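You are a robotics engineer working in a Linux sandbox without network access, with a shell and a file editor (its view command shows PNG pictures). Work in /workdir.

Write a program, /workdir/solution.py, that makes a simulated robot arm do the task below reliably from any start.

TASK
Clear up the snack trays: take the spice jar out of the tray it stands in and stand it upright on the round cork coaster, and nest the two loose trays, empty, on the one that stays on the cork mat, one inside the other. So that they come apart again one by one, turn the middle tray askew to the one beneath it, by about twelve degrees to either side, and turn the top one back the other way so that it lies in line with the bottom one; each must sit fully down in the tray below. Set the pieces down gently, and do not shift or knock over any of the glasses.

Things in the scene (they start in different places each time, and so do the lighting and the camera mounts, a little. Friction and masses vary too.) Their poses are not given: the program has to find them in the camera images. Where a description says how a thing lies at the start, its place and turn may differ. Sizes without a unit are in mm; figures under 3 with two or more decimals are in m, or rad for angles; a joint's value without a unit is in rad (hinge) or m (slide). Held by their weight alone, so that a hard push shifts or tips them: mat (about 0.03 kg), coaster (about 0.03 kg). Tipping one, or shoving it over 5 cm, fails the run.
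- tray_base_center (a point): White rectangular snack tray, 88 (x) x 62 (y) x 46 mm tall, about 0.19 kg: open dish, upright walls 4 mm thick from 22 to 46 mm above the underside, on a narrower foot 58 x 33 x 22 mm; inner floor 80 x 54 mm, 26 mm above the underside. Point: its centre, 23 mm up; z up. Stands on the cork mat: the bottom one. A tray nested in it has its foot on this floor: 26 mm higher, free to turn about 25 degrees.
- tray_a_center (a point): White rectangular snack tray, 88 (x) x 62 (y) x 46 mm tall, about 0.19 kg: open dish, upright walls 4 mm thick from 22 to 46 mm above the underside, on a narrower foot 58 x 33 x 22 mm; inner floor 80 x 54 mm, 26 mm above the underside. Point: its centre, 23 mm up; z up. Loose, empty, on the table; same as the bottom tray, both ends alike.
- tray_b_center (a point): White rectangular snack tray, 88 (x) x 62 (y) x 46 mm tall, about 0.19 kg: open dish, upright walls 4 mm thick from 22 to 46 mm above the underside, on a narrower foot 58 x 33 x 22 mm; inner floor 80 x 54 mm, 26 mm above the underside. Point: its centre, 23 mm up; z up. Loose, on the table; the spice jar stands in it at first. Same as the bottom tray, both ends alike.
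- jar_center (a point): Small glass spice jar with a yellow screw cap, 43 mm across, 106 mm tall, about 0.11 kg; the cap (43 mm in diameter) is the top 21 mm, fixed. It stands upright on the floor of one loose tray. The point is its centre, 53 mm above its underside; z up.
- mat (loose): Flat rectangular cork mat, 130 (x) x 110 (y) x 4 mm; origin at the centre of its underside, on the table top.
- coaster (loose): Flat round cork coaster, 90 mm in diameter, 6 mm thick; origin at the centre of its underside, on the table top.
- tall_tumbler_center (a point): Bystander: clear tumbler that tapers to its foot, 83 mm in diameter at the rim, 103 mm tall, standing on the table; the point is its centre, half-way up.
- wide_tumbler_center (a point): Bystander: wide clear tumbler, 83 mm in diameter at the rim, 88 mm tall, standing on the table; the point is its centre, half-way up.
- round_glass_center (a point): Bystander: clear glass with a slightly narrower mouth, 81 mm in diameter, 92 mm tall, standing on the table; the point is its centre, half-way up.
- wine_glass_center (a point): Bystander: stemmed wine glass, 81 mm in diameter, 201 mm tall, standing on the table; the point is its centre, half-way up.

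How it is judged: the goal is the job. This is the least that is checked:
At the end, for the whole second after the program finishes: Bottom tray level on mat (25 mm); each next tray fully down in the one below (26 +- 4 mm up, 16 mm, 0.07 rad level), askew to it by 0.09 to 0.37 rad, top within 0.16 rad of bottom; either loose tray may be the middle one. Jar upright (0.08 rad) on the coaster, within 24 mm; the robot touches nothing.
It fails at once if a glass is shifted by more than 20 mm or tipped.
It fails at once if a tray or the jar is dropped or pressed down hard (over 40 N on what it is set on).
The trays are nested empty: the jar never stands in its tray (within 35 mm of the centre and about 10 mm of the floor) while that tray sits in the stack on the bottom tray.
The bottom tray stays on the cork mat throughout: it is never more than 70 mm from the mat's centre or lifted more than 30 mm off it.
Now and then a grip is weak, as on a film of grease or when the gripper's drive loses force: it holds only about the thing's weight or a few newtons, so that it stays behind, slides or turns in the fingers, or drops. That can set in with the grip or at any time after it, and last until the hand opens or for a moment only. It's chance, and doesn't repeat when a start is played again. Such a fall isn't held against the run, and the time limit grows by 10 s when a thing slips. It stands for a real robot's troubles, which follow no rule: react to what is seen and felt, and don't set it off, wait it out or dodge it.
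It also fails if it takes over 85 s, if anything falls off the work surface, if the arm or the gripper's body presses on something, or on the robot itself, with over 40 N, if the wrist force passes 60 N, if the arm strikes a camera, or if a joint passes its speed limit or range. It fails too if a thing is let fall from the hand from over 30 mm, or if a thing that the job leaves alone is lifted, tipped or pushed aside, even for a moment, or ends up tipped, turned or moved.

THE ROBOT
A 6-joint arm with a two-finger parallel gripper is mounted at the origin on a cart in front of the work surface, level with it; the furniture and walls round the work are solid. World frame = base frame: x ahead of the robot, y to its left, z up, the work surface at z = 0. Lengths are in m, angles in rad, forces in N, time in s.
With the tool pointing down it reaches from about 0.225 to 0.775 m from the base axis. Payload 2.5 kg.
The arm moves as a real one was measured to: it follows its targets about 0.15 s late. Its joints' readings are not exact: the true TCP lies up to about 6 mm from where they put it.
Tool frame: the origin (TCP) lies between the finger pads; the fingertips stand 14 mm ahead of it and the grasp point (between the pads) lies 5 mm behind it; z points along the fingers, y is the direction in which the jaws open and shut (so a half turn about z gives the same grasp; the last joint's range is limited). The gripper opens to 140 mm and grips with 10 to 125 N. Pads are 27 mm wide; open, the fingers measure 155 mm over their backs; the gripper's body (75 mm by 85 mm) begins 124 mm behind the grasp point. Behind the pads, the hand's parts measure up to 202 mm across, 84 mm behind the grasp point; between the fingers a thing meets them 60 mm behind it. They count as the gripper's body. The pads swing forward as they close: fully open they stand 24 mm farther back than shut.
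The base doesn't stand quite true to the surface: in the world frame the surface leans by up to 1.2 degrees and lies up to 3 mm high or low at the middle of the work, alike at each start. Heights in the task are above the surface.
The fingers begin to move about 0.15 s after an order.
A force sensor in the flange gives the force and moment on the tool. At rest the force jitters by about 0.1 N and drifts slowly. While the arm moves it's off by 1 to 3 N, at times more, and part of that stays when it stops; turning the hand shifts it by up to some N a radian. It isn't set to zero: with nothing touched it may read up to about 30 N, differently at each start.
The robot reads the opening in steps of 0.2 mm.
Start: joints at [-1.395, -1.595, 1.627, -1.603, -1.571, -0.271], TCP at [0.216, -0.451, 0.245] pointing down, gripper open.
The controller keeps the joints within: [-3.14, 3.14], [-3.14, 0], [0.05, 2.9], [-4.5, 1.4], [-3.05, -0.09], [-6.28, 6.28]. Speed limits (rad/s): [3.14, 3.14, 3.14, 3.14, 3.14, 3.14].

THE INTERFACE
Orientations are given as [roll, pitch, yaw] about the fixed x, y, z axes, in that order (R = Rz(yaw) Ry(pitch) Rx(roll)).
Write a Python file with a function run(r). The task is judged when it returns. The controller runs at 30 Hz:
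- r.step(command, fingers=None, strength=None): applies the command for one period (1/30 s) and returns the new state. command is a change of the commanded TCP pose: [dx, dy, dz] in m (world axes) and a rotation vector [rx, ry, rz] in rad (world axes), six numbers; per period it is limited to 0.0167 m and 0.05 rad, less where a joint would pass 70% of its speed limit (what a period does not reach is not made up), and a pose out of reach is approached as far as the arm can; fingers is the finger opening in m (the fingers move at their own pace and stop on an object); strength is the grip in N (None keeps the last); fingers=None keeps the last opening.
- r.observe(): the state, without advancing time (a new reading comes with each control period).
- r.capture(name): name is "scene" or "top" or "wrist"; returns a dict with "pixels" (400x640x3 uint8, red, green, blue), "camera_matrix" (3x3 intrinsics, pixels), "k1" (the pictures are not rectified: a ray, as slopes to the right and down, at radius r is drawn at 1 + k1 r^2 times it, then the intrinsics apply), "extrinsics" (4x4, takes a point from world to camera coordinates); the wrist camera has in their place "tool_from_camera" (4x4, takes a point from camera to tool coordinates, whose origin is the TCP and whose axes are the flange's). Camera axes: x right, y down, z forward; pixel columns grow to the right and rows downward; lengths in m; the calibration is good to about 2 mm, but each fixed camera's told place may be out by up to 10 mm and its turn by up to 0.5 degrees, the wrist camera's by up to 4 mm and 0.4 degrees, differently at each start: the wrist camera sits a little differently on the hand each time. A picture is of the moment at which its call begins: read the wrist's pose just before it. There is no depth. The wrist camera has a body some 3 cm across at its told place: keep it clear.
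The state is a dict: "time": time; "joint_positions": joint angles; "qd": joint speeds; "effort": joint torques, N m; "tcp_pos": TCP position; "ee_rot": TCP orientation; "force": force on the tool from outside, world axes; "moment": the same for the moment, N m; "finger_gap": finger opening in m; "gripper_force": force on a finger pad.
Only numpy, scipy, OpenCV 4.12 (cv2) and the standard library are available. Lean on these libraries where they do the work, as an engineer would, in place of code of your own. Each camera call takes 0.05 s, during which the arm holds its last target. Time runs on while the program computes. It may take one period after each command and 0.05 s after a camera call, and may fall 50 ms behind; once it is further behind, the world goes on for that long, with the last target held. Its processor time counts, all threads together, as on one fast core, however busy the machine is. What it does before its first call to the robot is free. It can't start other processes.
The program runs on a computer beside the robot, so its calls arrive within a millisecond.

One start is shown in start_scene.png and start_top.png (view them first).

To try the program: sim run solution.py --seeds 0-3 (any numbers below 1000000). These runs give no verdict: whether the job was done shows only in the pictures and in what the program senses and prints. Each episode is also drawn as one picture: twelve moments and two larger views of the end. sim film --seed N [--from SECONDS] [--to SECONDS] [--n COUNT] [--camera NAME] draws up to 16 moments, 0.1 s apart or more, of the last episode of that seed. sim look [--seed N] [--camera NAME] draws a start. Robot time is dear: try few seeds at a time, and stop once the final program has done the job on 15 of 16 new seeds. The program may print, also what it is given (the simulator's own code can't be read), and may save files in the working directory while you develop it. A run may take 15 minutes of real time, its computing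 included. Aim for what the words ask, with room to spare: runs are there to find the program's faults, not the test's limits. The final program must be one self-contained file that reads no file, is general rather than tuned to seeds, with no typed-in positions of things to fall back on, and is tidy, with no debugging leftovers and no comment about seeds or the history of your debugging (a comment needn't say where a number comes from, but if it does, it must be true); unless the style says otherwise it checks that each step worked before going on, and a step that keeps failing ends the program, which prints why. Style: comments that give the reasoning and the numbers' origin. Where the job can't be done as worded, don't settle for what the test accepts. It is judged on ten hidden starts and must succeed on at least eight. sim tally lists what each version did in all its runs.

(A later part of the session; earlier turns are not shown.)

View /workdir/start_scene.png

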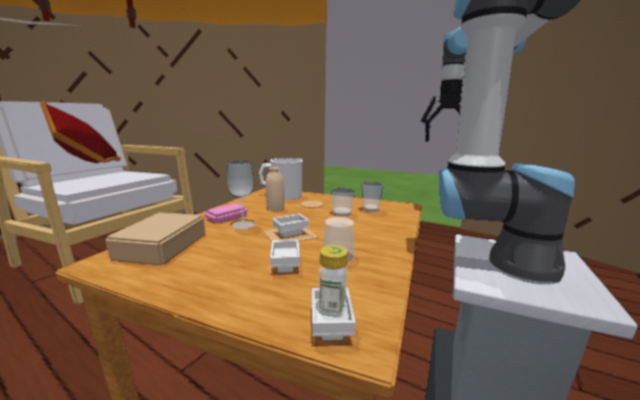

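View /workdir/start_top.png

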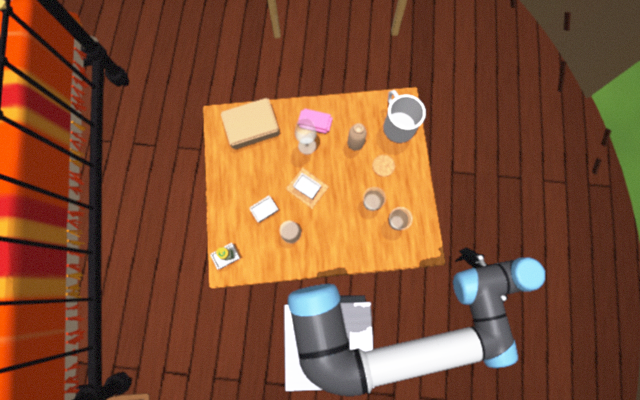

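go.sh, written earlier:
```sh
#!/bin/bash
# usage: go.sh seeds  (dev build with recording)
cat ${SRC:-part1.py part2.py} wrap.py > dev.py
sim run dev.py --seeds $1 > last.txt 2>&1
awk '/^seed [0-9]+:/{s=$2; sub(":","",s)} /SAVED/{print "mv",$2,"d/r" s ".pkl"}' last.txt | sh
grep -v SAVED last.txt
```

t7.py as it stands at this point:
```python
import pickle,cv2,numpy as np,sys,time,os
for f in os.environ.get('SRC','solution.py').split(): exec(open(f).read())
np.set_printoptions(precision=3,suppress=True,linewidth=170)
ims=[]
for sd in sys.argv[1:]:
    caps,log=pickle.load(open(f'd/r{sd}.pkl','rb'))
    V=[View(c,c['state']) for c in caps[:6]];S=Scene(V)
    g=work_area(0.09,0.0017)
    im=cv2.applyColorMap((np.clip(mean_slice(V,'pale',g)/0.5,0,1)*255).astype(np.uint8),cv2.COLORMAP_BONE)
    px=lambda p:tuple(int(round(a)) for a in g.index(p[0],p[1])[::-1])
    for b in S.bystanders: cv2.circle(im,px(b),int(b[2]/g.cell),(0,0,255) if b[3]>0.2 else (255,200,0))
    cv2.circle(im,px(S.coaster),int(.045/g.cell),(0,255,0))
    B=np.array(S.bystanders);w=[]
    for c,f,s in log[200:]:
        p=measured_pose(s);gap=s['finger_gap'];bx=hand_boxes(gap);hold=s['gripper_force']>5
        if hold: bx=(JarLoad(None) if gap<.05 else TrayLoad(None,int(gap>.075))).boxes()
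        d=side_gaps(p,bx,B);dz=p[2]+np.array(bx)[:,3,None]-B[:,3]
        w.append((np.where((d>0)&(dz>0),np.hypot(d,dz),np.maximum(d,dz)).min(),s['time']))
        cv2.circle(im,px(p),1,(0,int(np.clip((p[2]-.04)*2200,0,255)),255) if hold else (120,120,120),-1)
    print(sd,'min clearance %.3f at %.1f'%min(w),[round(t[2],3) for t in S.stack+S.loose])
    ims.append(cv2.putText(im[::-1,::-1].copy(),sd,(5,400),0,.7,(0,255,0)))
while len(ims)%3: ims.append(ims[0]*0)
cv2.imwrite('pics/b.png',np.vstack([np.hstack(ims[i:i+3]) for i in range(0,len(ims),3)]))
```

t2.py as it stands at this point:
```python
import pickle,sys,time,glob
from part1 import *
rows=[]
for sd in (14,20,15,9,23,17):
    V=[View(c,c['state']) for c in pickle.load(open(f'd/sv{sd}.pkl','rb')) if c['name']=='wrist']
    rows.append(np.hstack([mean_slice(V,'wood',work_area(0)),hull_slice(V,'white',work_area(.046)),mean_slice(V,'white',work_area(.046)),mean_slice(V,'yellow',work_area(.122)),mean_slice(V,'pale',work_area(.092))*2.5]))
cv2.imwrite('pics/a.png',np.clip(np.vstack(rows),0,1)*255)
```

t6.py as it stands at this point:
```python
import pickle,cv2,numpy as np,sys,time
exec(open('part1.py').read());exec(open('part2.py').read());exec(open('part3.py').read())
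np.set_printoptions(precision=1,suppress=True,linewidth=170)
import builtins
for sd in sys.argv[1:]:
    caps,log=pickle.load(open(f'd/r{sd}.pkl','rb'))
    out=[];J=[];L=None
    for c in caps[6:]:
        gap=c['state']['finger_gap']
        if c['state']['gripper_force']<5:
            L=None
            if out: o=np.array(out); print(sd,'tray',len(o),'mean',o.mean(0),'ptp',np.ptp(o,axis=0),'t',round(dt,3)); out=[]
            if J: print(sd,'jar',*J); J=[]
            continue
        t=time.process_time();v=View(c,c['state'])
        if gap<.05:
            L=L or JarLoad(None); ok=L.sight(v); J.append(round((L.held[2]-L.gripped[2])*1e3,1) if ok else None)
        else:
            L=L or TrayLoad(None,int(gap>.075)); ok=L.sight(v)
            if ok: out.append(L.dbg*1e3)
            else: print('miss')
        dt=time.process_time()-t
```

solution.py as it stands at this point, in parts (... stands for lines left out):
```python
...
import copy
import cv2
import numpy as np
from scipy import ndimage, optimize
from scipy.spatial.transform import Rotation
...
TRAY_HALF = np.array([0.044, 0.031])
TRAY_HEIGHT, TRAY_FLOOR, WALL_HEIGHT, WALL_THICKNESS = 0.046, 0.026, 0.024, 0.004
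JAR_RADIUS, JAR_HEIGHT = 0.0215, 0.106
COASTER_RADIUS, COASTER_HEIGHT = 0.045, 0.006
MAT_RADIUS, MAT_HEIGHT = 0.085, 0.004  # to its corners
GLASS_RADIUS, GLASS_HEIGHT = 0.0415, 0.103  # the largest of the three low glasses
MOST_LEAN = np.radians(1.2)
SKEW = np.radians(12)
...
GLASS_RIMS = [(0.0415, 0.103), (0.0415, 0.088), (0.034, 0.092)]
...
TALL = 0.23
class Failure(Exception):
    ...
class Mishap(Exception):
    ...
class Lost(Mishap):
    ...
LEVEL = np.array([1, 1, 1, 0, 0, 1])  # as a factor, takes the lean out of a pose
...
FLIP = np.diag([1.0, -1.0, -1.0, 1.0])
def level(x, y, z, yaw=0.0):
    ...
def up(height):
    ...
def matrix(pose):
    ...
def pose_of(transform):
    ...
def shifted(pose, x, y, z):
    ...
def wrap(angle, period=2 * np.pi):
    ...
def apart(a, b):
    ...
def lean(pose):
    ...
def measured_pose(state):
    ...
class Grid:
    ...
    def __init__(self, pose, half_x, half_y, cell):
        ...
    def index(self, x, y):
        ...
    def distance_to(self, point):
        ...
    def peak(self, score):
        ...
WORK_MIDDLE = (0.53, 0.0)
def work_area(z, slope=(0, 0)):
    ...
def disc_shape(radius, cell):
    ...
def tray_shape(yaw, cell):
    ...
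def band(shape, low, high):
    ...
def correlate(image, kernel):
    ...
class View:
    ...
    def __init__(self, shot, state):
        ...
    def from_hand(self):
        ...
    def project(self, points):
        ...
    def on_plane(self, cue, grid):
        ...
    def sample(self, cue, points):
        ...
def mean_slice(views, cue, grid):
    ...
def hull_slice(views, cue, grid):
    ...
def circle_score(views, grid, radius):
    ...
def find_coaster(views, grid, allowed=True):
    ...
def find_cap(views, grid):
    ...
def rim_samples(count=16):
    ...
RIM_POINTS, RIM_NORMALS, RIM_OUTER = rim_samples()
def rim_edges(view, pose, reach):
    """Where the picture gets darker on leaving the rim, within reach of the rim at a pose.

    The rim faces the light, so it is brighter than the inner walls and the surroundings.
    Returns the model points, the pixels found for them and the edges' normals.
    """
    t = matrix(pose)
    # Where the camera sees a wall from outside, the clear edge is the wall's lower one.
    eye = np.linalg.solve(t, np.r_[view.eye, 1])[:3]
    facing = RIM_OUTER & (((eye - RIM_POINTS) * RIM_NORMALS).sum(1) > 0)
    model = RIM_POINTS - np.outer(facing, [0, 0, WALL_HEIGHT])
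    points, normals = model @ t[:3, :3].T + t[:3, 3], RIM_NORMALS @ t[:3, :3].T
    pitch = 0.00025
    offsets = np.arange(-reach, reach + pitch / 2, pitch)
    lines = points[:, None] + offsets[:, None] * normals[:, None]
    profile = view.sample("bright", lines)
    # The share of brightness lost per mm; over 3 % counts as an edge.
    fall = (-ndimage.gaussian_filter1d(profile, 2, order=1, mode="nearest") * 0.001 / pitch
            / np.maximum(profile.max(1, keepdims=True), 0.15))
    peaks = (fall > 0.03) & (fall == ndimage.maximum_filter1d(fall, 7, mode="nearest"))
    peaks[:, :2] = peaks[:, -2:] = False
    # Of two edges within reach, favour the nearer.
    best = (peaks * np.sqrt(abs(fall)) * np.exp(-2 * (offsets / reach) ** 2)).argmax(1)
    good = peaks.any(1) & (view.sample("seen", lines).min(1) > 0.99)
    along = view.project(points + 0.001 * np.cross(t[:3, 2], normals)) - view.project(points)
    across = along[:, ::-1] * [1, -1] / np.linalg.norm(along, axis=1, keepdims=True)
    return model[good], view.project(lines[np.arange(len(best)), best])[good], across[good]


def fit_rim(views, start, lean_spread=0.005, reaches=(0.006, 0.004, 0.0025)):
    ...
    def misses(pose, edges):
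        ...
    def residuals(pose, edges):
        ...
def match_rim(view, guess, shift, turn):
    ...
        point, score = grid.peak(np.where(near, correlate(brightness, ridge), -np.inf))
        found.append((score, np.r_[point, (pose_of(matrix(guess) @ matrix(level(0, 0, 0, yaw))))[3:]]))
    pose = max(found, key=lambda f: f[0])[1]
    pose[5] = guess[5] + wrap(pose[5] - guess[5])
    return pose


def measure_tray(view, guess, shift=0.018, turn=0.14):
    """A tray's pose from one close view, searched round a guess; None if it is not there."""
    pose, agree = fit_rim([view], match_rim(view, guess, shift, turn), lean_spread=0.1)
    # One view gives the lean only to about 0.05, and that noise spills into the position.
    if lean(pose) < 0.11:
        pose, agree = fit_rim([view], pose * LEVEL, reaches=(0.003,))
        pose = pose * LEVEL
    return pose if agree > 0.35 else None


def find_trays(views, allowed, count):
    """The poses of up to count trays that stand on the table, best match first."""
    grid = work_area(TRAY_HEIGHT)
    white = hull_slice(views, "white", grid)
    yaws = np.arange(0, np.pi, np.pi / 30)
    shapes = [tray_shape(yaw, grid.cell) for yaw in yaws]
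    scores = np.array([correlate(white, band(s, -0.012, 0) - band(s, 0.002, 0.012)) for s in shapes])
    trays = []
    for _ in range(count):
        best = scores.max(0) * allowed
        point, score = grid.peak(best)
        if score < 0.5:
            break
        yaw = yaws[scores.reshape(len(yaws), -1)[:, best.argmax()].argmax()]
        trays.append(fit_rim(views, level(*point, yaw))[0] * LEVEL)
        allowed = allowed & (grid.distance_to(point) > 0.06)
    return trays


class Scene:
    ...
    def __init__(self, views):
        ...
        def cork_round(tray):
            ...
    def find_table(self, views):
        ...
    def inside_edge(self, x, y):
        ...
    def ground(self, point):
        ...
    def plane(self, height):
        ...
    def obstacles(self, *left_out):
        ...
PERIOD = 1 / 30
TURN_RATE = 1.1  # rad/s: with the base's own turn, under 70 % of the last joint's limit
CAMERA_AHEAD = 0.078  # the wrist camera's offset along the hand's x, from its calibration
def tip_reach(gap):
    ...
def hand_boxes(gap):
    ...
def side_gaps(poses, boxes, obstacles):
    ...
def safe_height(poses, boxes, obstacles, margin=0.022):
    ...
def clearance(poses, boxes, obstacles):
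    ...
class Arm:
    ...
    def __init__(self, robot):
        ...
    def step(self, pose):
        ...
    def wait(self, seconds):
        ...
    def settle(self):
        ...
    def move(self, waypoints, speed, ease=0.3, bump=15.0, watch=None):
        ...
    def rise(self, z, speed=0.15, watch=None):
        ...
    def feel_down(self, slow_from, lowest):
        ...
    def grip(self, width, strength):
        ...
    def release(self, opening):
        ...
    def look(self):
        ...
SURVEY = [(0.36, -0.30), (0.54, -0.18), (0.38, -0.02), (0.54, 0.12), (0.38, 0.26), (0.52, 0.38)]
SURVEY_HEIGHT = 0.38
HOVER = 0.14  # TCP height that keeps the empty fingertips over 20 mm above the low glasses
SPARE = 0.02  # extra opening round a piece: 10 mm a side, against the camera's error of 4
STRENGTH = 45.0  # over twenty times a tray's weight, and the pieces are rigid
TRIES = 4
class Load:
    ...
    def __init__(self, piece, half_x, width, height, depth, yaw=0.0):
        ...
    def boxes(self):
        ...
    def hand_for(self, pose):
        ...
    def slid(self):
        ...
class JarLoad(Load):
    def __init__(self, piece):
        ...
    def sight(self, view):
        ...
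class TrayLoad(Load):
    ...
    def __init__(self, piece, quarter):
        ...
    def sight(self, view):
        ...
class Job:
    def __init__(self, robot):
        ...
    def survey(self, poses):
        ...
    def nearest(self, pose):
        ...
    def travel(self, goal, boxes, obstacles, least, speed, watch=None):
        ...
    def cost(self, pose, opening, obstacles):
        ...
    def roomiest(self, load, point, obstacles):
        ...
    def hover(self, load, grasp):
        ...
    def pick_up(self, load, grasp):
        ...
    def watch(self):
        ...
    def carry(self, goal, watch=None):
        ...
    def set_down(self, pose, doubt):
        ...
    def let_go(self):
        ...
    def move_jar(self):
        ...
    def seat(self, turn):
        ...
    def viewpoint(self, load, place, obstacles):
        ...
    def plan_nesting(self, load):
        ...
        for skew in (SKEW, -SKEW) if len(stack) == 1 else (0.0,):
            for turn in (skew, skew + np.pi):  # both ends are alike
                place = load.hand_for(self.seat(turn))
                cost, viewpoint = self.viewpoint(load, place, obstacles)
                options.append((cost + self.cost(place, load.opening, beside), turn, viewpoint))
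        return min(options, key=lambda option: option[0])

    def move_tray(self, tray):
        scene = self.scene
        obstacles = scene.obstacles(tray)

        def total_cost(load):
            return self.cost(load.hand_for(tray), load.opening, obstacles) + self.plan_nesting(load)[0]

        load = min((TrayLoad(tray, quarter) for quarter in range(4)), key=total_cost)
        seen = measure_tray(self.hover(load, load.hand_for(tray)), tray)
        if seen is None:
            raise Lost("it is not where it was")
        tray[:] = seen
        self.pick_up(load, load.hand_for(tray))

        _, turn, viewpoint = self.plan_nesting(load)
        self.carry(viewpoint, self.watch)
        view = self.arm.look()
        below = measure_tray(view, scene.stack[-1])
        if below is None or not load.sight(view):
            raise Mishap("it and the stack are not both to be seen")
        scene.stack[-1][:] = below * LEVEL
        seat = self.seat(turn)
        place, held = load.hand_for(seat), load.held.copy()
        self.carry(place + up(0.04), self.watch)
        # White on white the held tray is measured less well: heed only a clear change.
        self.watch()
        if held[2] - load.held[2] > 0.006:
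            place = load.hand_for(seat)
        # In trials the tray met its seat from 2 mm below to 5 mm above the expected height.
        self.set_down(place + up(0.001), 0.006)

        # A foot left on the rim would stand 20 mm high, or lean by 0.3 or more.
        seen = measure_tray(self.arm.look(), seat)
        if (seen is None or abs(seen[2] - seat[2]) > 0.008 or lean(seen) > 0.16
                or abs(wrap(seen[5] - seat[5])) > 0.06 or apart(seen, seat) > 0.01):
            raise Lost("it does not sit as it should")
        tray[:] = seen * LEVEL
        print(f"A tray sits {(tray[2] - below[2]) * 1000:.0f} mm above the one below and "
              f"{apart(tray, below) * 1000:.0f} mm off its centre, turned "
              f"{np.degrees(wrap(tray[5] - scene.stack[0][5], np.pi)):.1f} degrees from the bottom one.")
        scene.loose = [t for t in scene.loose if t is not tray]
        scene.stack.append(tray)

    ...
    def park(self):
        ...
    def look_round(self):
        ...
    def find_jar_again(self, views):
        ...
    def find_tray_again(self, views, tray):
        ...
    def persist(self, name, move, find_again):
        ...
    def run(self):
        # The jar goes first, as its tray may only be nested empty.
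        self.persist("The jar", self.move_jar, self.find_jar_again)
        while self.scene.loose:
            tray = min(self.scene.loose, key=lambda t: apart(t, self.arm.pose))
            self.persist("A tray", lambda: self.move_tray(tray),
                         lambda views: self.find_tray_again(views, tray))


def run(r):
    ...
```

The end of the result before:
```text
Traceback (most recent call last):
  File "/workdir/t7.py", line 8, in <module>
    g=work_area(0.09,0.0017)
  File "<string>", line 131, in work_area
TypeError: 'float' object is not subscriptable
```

```bash
cd /workdir; sed -i 's/g=work_area(0.09,0.0017)/g=Grid(level(.53,0,.09),.36,.54,.0017)/; s/\[round(t\[2\],3) for t in S.stack+S.loose\]/len(B),(B[:,3]<.2).sum()/' t7.py; python3 t7.py 1 14 15 16 17 20 21 22 23 24 25 26 27 && ./go.sh 24 && ./go.sh 27 && ./go.sh 16-17
```

```text
1 min clearance 0.019 at 34.0 12 3
14 min clearance 0.021 at 9.1 11 3
15 min clearance 0.023 at 30.1 11 3
16 min clearance 0.023 at 11.9 11 3
17 min clearance 0.021 at 9.4 11 3
20 min clearance 0.017 at 36.6 11 3
21 min clearance 0.017 at 17.3 12 3
22 min clearance 0.031 at 34.8 12 3
23 min clearance 0.020 at 47.1 12 3
24 min clearance -0.025 at 17.8 11 3
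25 min clearance 0.021 at 10.3 12 3
26 min clearance 0.019 at 14.7 11 3
27 min clearance 0.001 at 24.1 12 3
seed 24: ran (56.61 s, 0.56 s of it while the program computed)
  peaks (forces smoothed over 0.04 s; joint_speed as a share of its limit): {'wrist_N': 9.07, 'joint_speed': 0.5}
  printed:
    9.7   room 0.029 w 0.043
    22.3   feel: stop -0.8 mm rel. to middle
    23.6 The jar stands 4 mm from the coaster's centre.
    26.2   room 0.010 w 0.062
    38.8   feel: stop 0.3 mm rel. to middle
    40.0 A tray sits 29 mm above the one below and 2 mm off its centre, turned -12.3 degrees from the bottom one.
    42.4   room 0.248 w 0.062
    54.0   feel: stop -1.0 mm rel. to middle
    55.2 A tray sits 21 mm above the one below and 1 mm off its centre, turned 0.3 degrees from the bottom one.
    55.2 Done.
seed 24 drawn, picture: /workdir/pics/film_21_24.png
1 run
seed 27: ran (51.33 s, 0.5 s of it while the program computed)
  peaks (forces smoothed over 0.04 s; joint_speed as a share of its limit): {'wrist_N': 11.31, 'joint_speed': 0.44}
  printed:
    9.5   room 0.041 w 0.043
    20.7   feel: stop 0.4 mm rel. to middle
    22.1 The jar stands 5 mm from the coaster's centre.
    24.0   room 0.003 w 0.062
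    34.9   feel: stop -0.6 mm rel. to middle
    36.1 A tray sits 19 mm above the one below and 3 mm off its centre, turned 12.7 degrees from the bottom one.
    37.9   room 0.073 w 0.088
    48.7   feel: stop -0.7 mm rel. to middle
    50.0 A tray sits 27 mm above the one below and 1 mm off its centre, turned -0.0 degrees from the bottom one.
    50.0 Done.
seed 27 drawn, picture: /workdir/pics/film_22_27.png
1 run
seed 16: ran (53.04 s, 0.44 s of it while the program computed)
  peaks (forces smoothed over 0.04 s; joint_speed as a share of its limit): {'wrist_N': 7.92, 'joint_speed': 0.44}
  printed:
    9.8   room 0.035 w 0.043
    22.5   feel: stop -1.2 mm rel. to middle
    23.9 The jar stands 1 mm from the coaster's centre.
    25.4   room 0.076 w 0.088
    36.4   feel: stop -0.3 mm rel. to middle
    37.6 A tray sits 27 mm above the one below and 1 mm off its centre, turned 11.9 degrees from the bottom one.
    40.0   room 0.061 w 0.088
    50.5   feel: stop -0.7 mm rel. to middle
    51.7 A tray sits 27 mm above the one below and 2 mm off its centre, turned -0.0 degrees from the bottom one.
    51.7 Done.
seed 17: ran (50.38 s, 0.35 s of it while the program computed)
  peaks (forces smoothed over 0.04 s; joint_speed as a share of its limit): {'wrist_N': 10.82, 'joint_speed': 0.44}
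  printed:
    9.8   room 0.067 w 0.043
    19.2   feel: stop -2.0 mm rel. to middle
    20.5 The jar stands 3 mm from the coaster's centre.
    21.6   room 0.062 w 0.088
    33.0   feel: stop -0.9 mm rel. to middle
    34.2 A tray sits 27 mm above the one below and 0 mm off its centre, turned 11.8 degrees from the bottom one.
    36.5   room 0.082 w 0.088
    47.8   feel: stop -0.8 mm rel. to middle
    49.0 A tray sits 27 mm above the one below and 1 mm off its centre, turned 0.0 degrees from the bottom one.
    49.0 Done.
seed 16 drawn, picture: /workdir/pics/film_24_16.png
seed 17 drawn, picture: /workdir/pics/film_24_17.png
2 run
```

```bash
cd /workdir; cat > t9.py <<'E'
import pickle,cv2,numpy as np,sys,glob
exec(open('solution.py').read())
np.set_printoptions(precision=1,suppress=True,linewidth=170)
ims=[];Z=[]
for f in sorted(glob.glob('d/r*.pkl')):
    caps,log=pickle.load(open(f,'rb'))
    for a,c in zip(caps[6:],caps[7:]):
        if a['state']['gripper_force']>5 and a['state']['finger_gap']>.05 and c['state']['gripper_force']<5:
            v=View(c,c['state']);q=int(a['state']['finger_gap']>.075)
            guess=level(*v.hand[:2],v.hand[2]-.04,v.hand[5]+q*np.pi/2)
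            p=measure_tray(v,guess)
            if p is None: print(f,'none');continue
            d=(p-guess)*1e3; Z.append(d[2])
            if abs(d[2])>3 or lean(p)>0:
                print(f,d,fit_rim([v],p)[1])
                im=cv2.undistort(c['pixels'],c['camera_matrix'],np.array([c['k1'],0,0,0]))
                u=v.project(p[:3]).astype(int);k=3
                m=cv2.resize(im[u[1]-80:u[1]+80,u[0]-80:u[0]+80,::-1],None,fx=k,fy=k,interpolation=cv2.INTER_CUBIC)
                T=matrix(p);g=lambda q:tuple(np.round((q-u+80+.5)*k-.5).astype(int))
                for q in v.project(RIM_POINTS@T[:3,:3].T+T[:3,3]): cv2.circle(m,g(q),1,(255,0,0),-1)
                for q in rim_edges(v,p,.0025)[1]: cv2.circle(m,g(q),1,(0,0,255),-1)
                ims.append(m)
print(np.array(Z))
while len(ims)%4 or not ims: ims.append(np.zeros((480,480,3),np.uint8))
cv2.imwrite('pics/a.png',np.vstack([np.hstack(ims[i:i+4]) for i in range(0,len(ims),4)]))
E
python3 t9.py
```

View /workdir/pics/a.png

View /workdir/pics/film_22_27.png

```text
d/r27.pkl [ 2.9  2.8 -8.6 -0.  -0.  17. ] 0.5859375
[ 1.1  0.9  1.5  2.3  1.7  0.3  0.   1.   1.1  0.7  0.6  0.3  0.8 -0.2 -0.7 -0.5 -2.1  0.   0.1  1.3  0.2 -0.1  2.  -0.4 -8.6 -1. ]
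```

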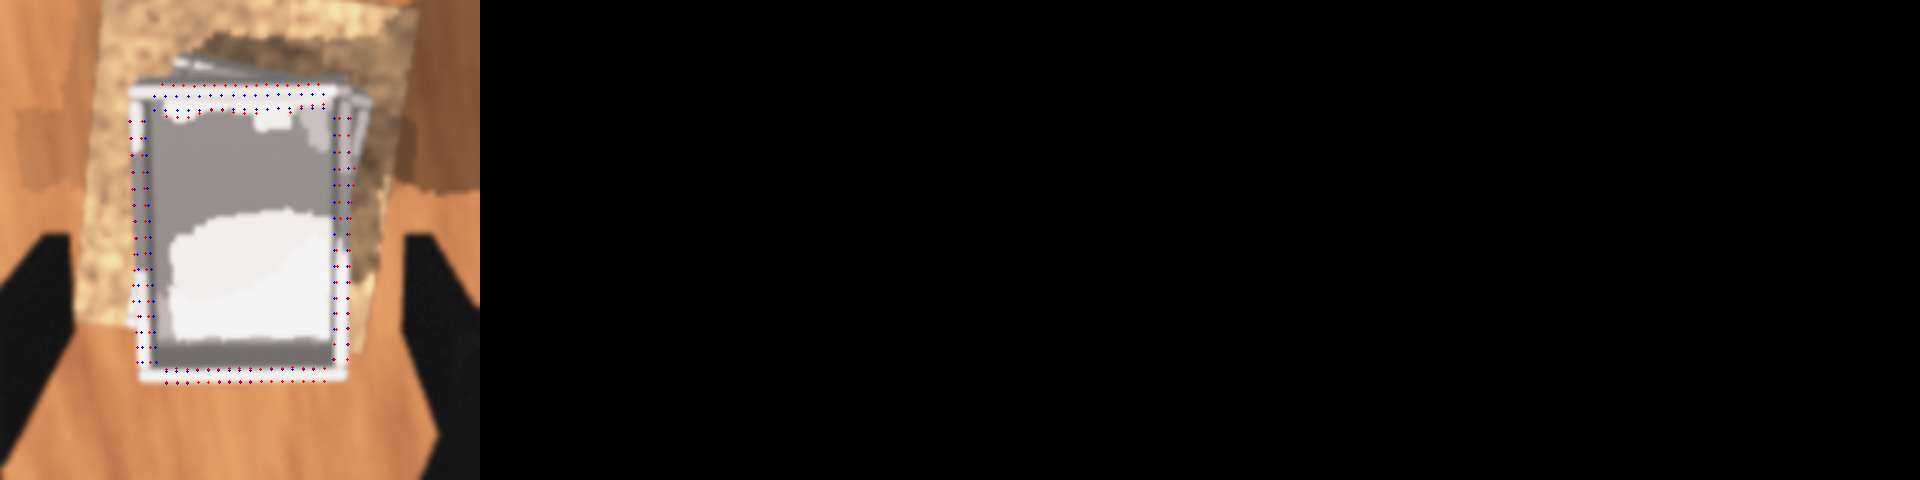

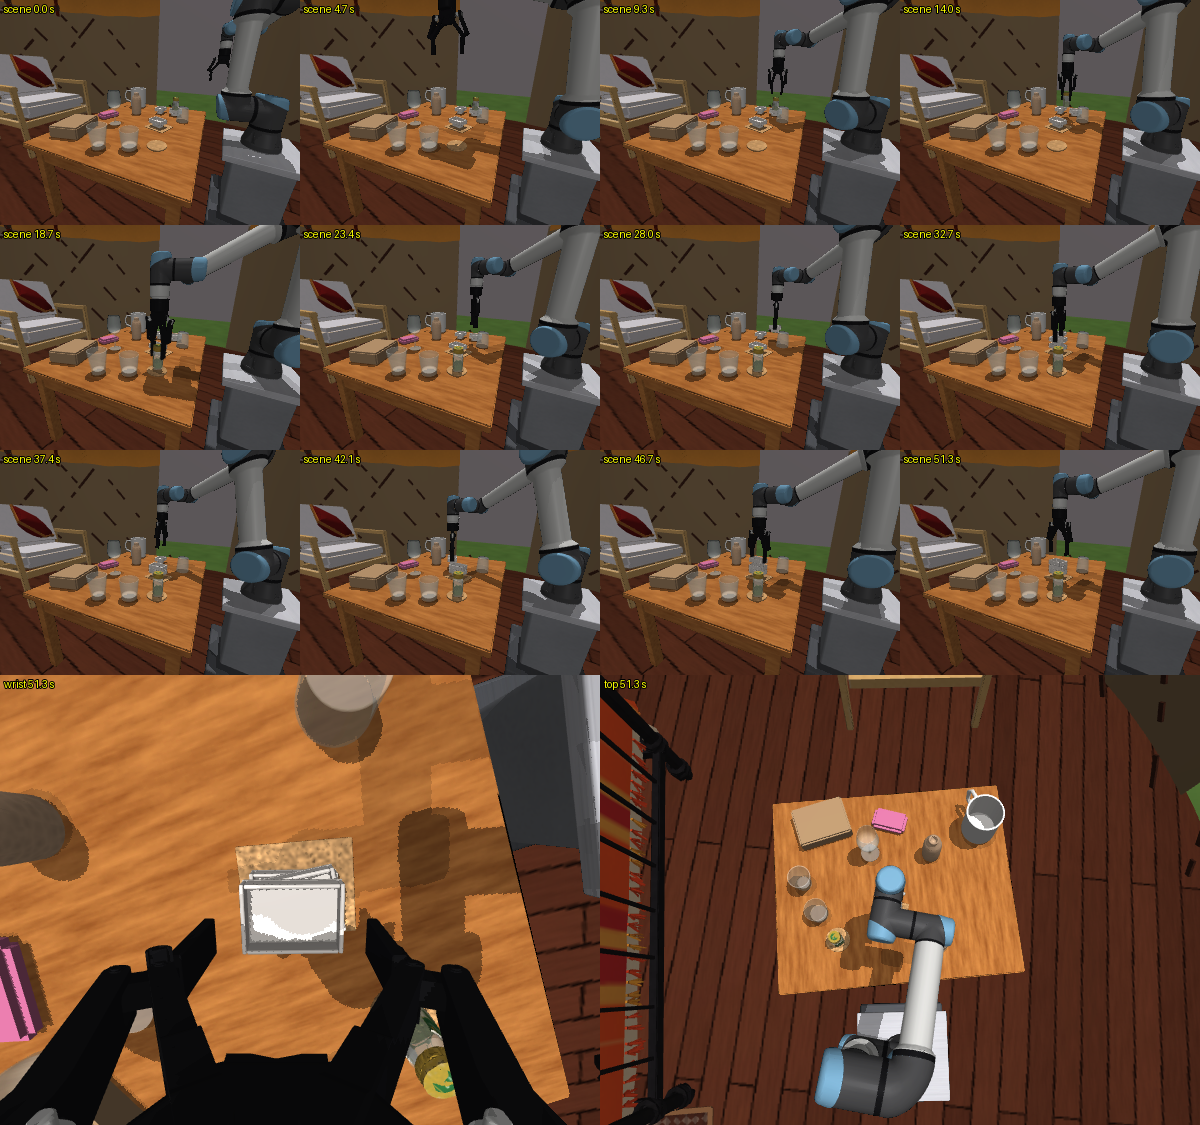

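```bash
cd /workdir; python3 - <<'E'
s=open('solution.py').read()
a=s.index("def measure_tray"); b=s.index("def find_trays")
s=s[:a]+'''def measure_tray(view, guess, shift=0.018, turn=0.14):
    """A tray's pose from one close view, searched round a guess; None if it is not there."""

    def fit(start, reaches):
        pose, agree = fit_rim([view], start, 0.1, reaches)
        # One view gives the lean only to about 0.05, and that noise spills into the position.
        if lean(pose) < 0.11:
            pose, agree = fit_rim([view], pose * LEVEL, reaches=(0.003,))
            pose = pose * LEVEL
        return agree, pose

    # A shadow's edge can trap a fit, so unless the first is very good, others compete with it.
    fits = [fit(guess, (0.003, 0.0025))]
    if fits[0][0] < 0.75:
        match = match_rim(view, guess, shift, turn)
        fits += [fit(match, (0.003, 0.0025)), fit(match, (0.006, 0.004, 0.0025))]
    agree, pose = max(fits, key=lambda f: f[0])
    return pose if agree > 0.35 else None


'''+s[b:]
s=s.replace('''    def move_tray(self, tray):
        scene = self.scene
        obstacles = scene.obstacles(tray)

        def total_cost(load):
            return self.cost(load.hand_for(tray), load.opening, obstacles) + self.plan_nesting(load)[0]

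        load = min((TrayLoad(tray, quarter) for quarter in range(4)), key=total_cost)
''','''    def plan_grip(self, tray):
        """Cost and load of the best of the four ways to grip a tray."""
        obstacles = self.scene.obstacles(tray)
        loads = [TrayLoad(tray, quarter) for quarter in range(4)]
        return min(((self.cost(load.hand_for(tray), load.opening, obstacles) + self.plan_nesting(load)[0], load)
                    for load in loads), key=lambda option: option[0])

    def move_tray(self, tray):
        scene = self.scene
        _, load = self.plan_grip(tray)
''')
s=s.replace('''            tray = min(self.scene.loose, key=lambda t: apart(t, self.arm.pose))
''','''            # The easier tray first: with it gone there may be more room round the other.
            tray = min(self.scene.loose, key=lambda t: self.plan_grip(t)[0] + apart(t, self.arm.pose))
''')
open('solution.py','w').write(s)
E
python3 t9.py; sed -i "s/^exec.*/exec(open('solution.py').read())/; s/L.dbg\*1e3/(L.held-L.gripped)*1e3/" t6.py; python3 t6.py 14 15 20 23 24 26 27 | grep -v jar
cat > t10.py <<'E'
import pickle,numpy as np,sys
exec(open('solution.py').read())
for sd in sys.argv[1:]:
    caps,log=pickle.load(open(f'd/r{sd}.pkl','rb'))
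    S=Scene([View(c,c['state']) for c in caps[:6]]); S.jar[:]=S.coaster+up(.106)
    for t in S.loose:
        o=[]
        for q in (0,1):
            L=TrayLoad(t,q);p=L.hand_for(t);b=hand_boxes(L.opening)
            o.append('%.3f/%.3f'%(clearance(p,b,S.obstacles(t)),clearance(p,b,np.array(S.bystanders))))
        print(sd,t[:2].round(2),o,'nearest glass %.3f'%min(apart(t,b) for b in S.bystanders))
E
python3 t10.py 24 27 25 15
```

```text
d/r27.pkl [ 2.7  2.8 -8.4 -0.  -0.  18.1] 0.5859375
[ 1.1  0.9  1.5  2.4  1.7  0.2  0.   1.   1.2  0.7  0.6  0.3  0.8 -0.  -0.8 -0.5 -1.9 -0.   0.1  1.   0.2 -0.1  2.  -0.2 -8.4 -1.1]
14 tray 16 mean [ 0.1 -0.9 -1.9  0.   0.   3.9] ptp [1.6 0.2 2.5 0.  0.  4.1] t 0.124
14 tray 13 mean [-2.3 -0.8 -6.   0.   0.   1.4] ptp [1.1 0.1 1.7 0.  0.  3. ] t 0.166
15 tray 11 mean [ 1.4  3.8 -0.3  0.   0.   6.3] ptp [1.5 0.4 2.1 0.  0.  7.1] t 0.129
15 tray 18 mean [ 1.7  3.6 -0.2  0.   0.   2.8] ptp [1.8 0.3 2.9 0.  0.  2.8] t 0.122
20 tray 13 mean [1.6 0.2 0.  0.  0.  5.1] ptp [0.6 0.1 1.2 0.  0.  4.2] t 0.119
20 tray 15 mean [1.9 0.1 0.9 0.  0.  5.6] ptp [0.7 0.1 1.2 0.  0.  2.8] t 0.121
miss
miss
23 tray 11 mean [-0.5 -1.  -1.2  0.   0.  -6.4] ptp [ 0.3  0.6  0.9  0.   0.  11.4] t 0.153
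23 tray 19 mean [ 0.8 -0.9 -1.4  0.   0.   7.6] ptp [0.3 0.3 0.8 0.  0.  9.4] t 0.136
24 tray 18 mean [ 0.7  3.1  0.3  0.   0.  12.1] ptp [1.3 0.2 2.3 0.  0.  4.6] t 0.139
24 tray 15 mean [ 0.3  3.  -0.5  0.   0.  14.8] ptp [1.1 0.2 1.7 0.  0.  4.3] t 0.156
26 tray 18 mean [ 0.5  0.9 -1.4  0.   0.  -0.3] ptp [1.1 0.2 1.9 0.  0.  4.9] t 0.257
26 tray 12 mean [ 1.2  1.  -0.7  0.   0.  -1.2] ptp [2.2 0.2 3.6 0.  0.  2.3] t 0.231
27 tray 14 mean [  0.1  -2.7  -0.5   7.5 -21.2   4.8] ptp [  7.    0.6   4.5  56.  150.   29.6] t 0.269
27 tray 13 mean [ 0.8 -2.6 -1.6  0.   0.  11.4] ptp [1.3 0.1 1.9 0.  0.  3.2] t 0.167
24 [ 0.39 -0.4 ] ['0.241/0.241', '0.177/0.177'] nearest glass 0.306
24 [ 0.68 -0.24] ['-0.026/-0.026', '-0.004/-0.004'] nearest glass 0.118
27 [ 0.47 -0.23] ['0.005/0.005', '0.003/0.050'] nearest glass 0.120
27 [ 0.59 -0.22] ['-0.003/0.066', '0.042/0.074'] nearest glass 0.188
25 [ 0.48 -0.2 ] ['0.070/0.070', '0.117/0.117'] nearest glass 0.188
25 [0.52 0.26] ['0.020/0.020', '0.024/0.040'] nearest glass 0.126
15 [0.36 0.29] ['0.085/0.248', '0.073/0.182'] nearest glass 0.310
15 [ 0.68 -0.2 ] ['-0.035/-0.035', '-0.013/-0.013'] nearest glass 0.114
```

```bash
cd /workdir; cat > t11.py <<'E'
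import pickle,cv2,numpy as np,sys,glob
exec(open('solution.py').read())
np.set_printoptions(precision=1,suppress=True,linewidth=170)
ims=[];A=[]
for f in sorted(glob.glob('d/r*.pkl')):
    caps,log=pickle.load(open(f,'rb'));L=None
    for c in caps[6:]:
        s=c['state']
        if s['gripper_force']<5 or s['finger_gap']<.05: L=None;continue
        v=View(c,s);first=L is None
        L=L or TrayLoad(None,int(s['finger_gap']>.075));ok=L.sight(v)
        if first: L.gripped=L.held.copy()
        d=(L.held-L.gripped)*1e3;v=v.from_hand();p=L.held;ag=fit_rim([v],p,reaches=(.0025,))[1];A.append(ag)
        if not ok or abs(d[:3]).max()>3 or lean(p)>0:
            print(f,round(s['time'],1),ok,first,d,round(ag,2))
            im=cv2.undistort(c['pixels'],c['camera_matrix'],np.array([c['k1'],0,0,0]))
            u=v.project(p[:3]).astype(int);k=3
            m=cv2.resize(im[u[1]-80:u[1]+80,u[0]-80:u[0]+80,::-1],None,fx=k,fy=k,interpolation=cv2.INTER_CUBIC)
            T=matrix(p);g=lambda q:tuple(np.round((q-u+80+.5)*k-.5).astype(int))
            for q in v.project(RIM_POINTS@T[:3,:3].T+T[:3,3]): cv2.circle(m,g(q),1,(255,0,0),-1)
            for q in rim_edges(v,p,.0025)[1]: cv2.circle(m,g(q),1,(0,0,255),-1)
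            ims.append(m)
print(len(A),np.percentile(A,[0,2,10,50,90])*100)
ims=ims[:12]
while len(ims)%4 or not ims: ims.append(np.zeros((480,480,3),np.uint8))
cv2.imwrite('pics/a.png',np.vstack([np.hstack(ims[i:i+4]) for i in range(0,len(ims),4)]))
E
python3 t11.py
```

View /workdir/pics/a.png

```text
d/r23.pkl 34.4 False False [-0.3 -0.3  0.6  0.   0.  11. ] 0.41
d/r23.pkl 34.8 False False [-0.3 -0.3  0.6  0.   0.  11. ] 0.38
d/r26.pkl 41.9 True False [ 2.1 -0.2  3.4  0.   0.  -0.6] 0.55
d/r27.pkl 30.8 True False [  -7.     0.6   -4.5   49.1 -150.   -21.9] 0.57
d/r27.pkl 31.3 True False [  -6.8    0.6   -4.3   56.  -146.4  -27.8] 0.57
353 [38.3 47.7 55.5 64.8 73.4]
```

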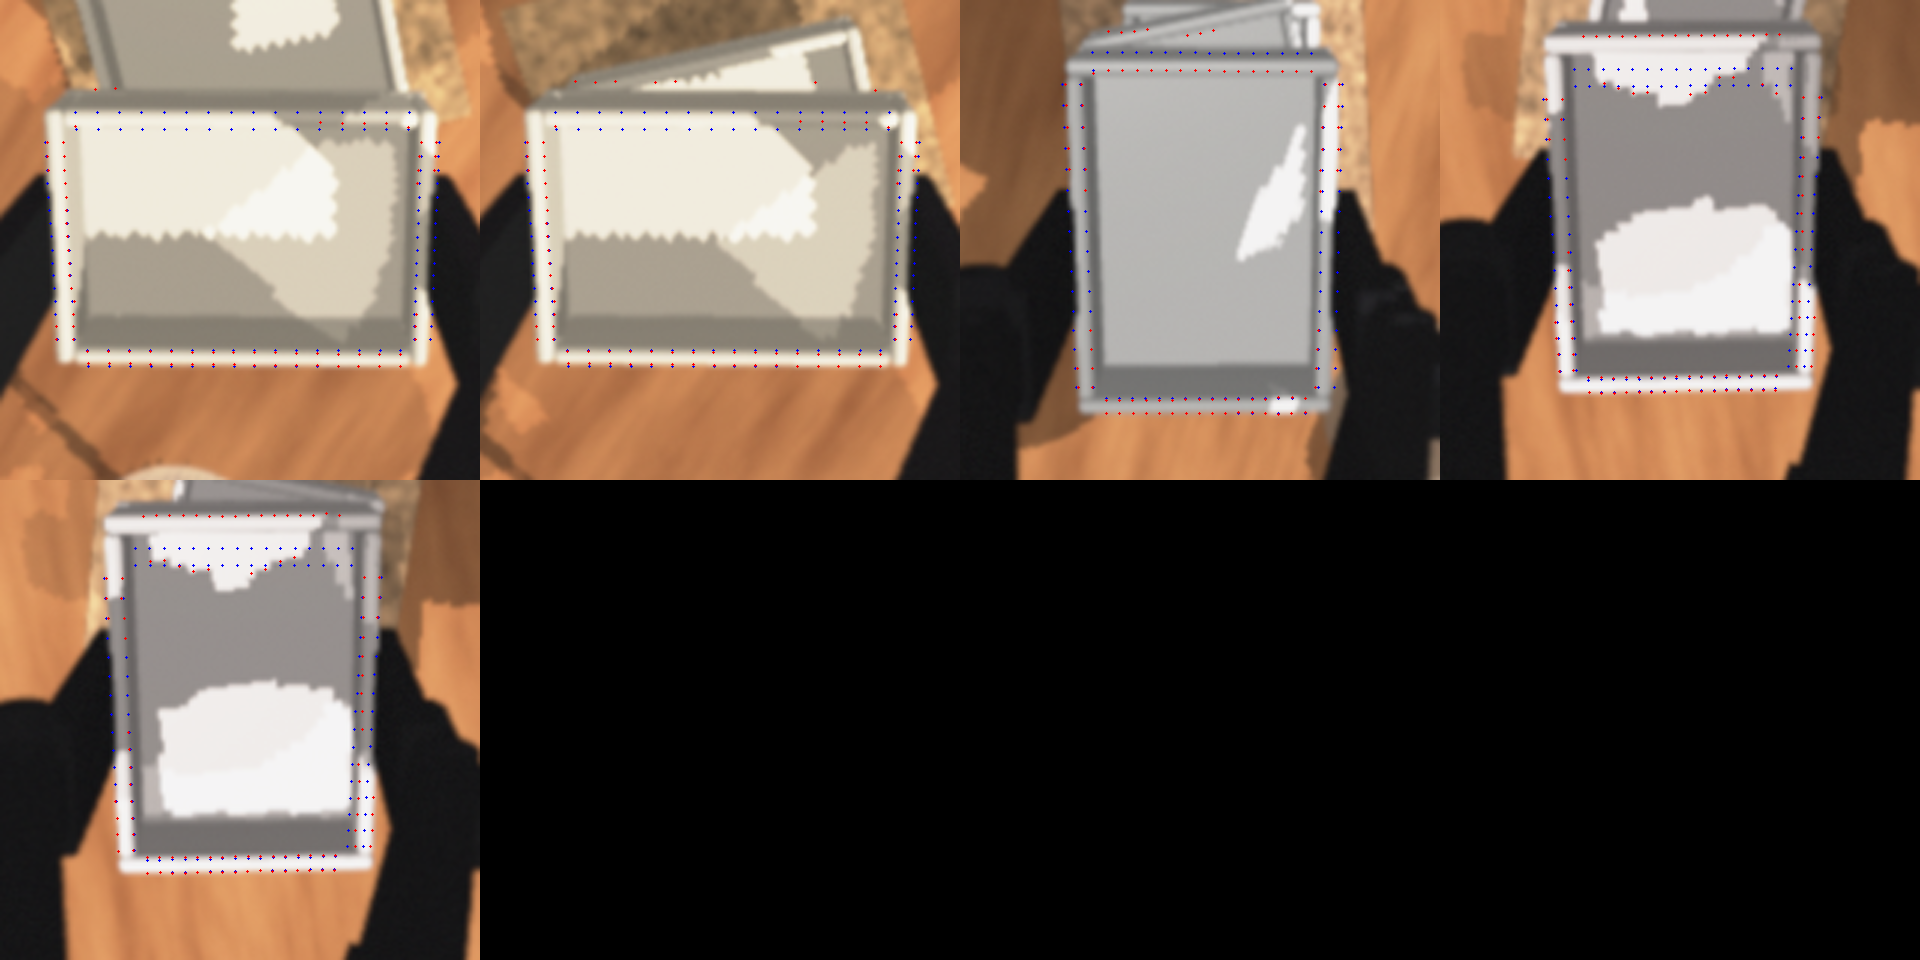

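```bash
cd /workdir; python3 - <<'E'
s=open('solution.py').read()
s=s.replace('''    # Where the camera sees a wall from outside, the clear edge is the wall's lower one.
    eye = np.linalg.solve(t, np.r_[view.eye, 1])[:3]
    facing = RIM_OUTER & (((eye - RIM_POINTS) * RIM_NORMALS).sum(1) > 0)
    model = RIM_POINTS - np.outer(facing, [0, 0, WALL_HEIGHT])
    points, normals = model @ t[:3, :3].T + t[:3, 3], RIM_NORMALS @ t[:3, :3].T
''','''    # Where the camera sees a wall from outside, the wall's lower edge shows as well.
    eye = np.linalg.solve(t, np.r_[view.eye, 1])[:3]
    facing = RIM_OUTER & (((eye - RIM_POINTS) * RIM_NORMALS).sum(1) > 0)
    model = np.vstack([RIM_POINTS, RIM_POINTS[facing] - [0, 0, WALL_HEIGHT]])
    points = model @ t[:3, :3].T + t[:3, 3]
    normals = np.vstack([RIM_NORMALS, RIM_NORMALS[facing]]) @ t[:3, :3].T
''')
s=s.replace('''    # Of two edges within reach, favour the nearer.
''','''    # The two are told apart by what lies 2 mm beyond: more tray, or something else.
    tray_beyond = view.sample("pale", lines + 0.002 * normals[:, None]) > 0.33
    peaks[:len(facing)] &= tray_beyond[:len(facing)] | ~facing[:, None]
    peaks[len(facing):] &= ~tray_beyond[len(facing):]
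    # Of two edges within reach, favour the nearer.
''').replace("if fits[0][0] < 0.75:","if fits[0][0] < 0.7:")
open('solution.py','w').write(s)
E
python3 t9.py;python3 t11.py; python3 t6.py 14 15 20 23 24 26 27 | grep -v jar;  python3 t7.py 1 14 15 16 17 20 21 22 23 24 25 26 27
```

```text
d/r26.pkl [ 0.7 -0.9 -3.   0.  -0.  -0.4] 0.8125
[ 0.4 -0.  -1.3 -0.6  0.6 -2.2 -0.7  0.2 -0.  -0.4  0.2 -0.6  0.3 -0.9 -1.8 -1.2 -2.6 -0.9 -1.9 -1.6 -0.2 -0.8 -0.3 -3.  -0.6 -2. ]
353 [49.2 57.  64.1 74.2 82. ]
14 tray 16 mean [-0.5 -0.8 -2.7  0.   0.   3.7] ptp [0.3 0.1 0.6 0.  0.  3.9] t 0.254
14 tray 13 mean [-3.1 -0.7 -7.1  0.   0.   1. ] ptp [0.7 0.2 1.3 0.  0.  3.2] t 0.228
15 tray 11 mean [ 1.1  3.9 -0.7  0.   0.   5.5] ptp [0.4 0.2 0.7 0.  0.  2.4] t 0.192
15 tray 18 mean [ 1.3  3.6 -0.7  0.   0.   2.5] ptp [0.2 0.1 0.5 0.  0.  2.9] t 0.291
20 tray 13 mean [ 1.1  0.2 -0.7  0.   0.   3.8] ptp [0.6 0.1 1.  0.  0.  2.1] t 0.429
20 tray 15 mean [ 1.2  0.2 -0.1  0.   0.   4.5] ptp [0.5 0.1 1.  0.  0.  5.7] t 0.459
23 tray 13 mean [-0.4 -1.1 -0.8  0.   0.  -3.9] ptp [ 0.9  0.6  0.3  0.   0.  12.6] t 0.196
23 tray 19 mean [ 0.6 -0.9 -1.5  0.   0.   8.2] ptp [0.7 0.3 0.8 0.  0.  6.7] t 0.32
24 tray 18 mean [ 0.2  3.1 -0.4  0.   0.  10.9] ptp [0.3 0.1 0.5 0.  0.  3.1] t 0.288
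24 tray 15 mean [-0.3  3.1 -1.3  0.   0.  13.1] ptp [0.5 0.2 0.9 0.  0.  3.4] t 0.299
26 tray 18 mean [-0.1  1.  -2.2  0.   0.  -0.5] ptp [1.2 0.2 1.8 0.  0.  3.4] t 0.335
26 tray 12 mean [ 0.4  1.  -1.9  0.   0.  -0.1] ptp [0.2 0.1 0.3 0.  0.  3. ] t 0.255
27 tray 14 mean [ 0.9 -2.7 -0.1  0.   0.   7.5] ptp [0.3 0.1 0.5 0.  0.  3.5] t 0.254
27 tray 13 mean [ 0.7 -2.6 -1.6  0.   0.  10.4] ptp [0.4 0.1 0.6 0.  0.  2.7] t 0.165
1 min clearance 0.019 at 34.0 12 3
14 min clearance 0.021 at 9.1 11 3
15 min clearance 0.023 at 30.1 11 3
16 min clearance 0.021 at 12.0 11 3
17 min clearance 0.028 at 9.0 11 3
20 min clearance 0.017 at 36.6 11 3
21 min clearance 0.018 at 17.3 12 3
22 min clearance 0.031 at 34.8 12 3
23 min clearance 0.020 at 47.1 12 3
24 min clearance 0.010 at 27.2 11 3
25 min clearance 0.021 at 10.1 12 3
26 min clearance 0.017 at 10.6 11 3
27 min clearance 0.003 at 25.0 12 3
```

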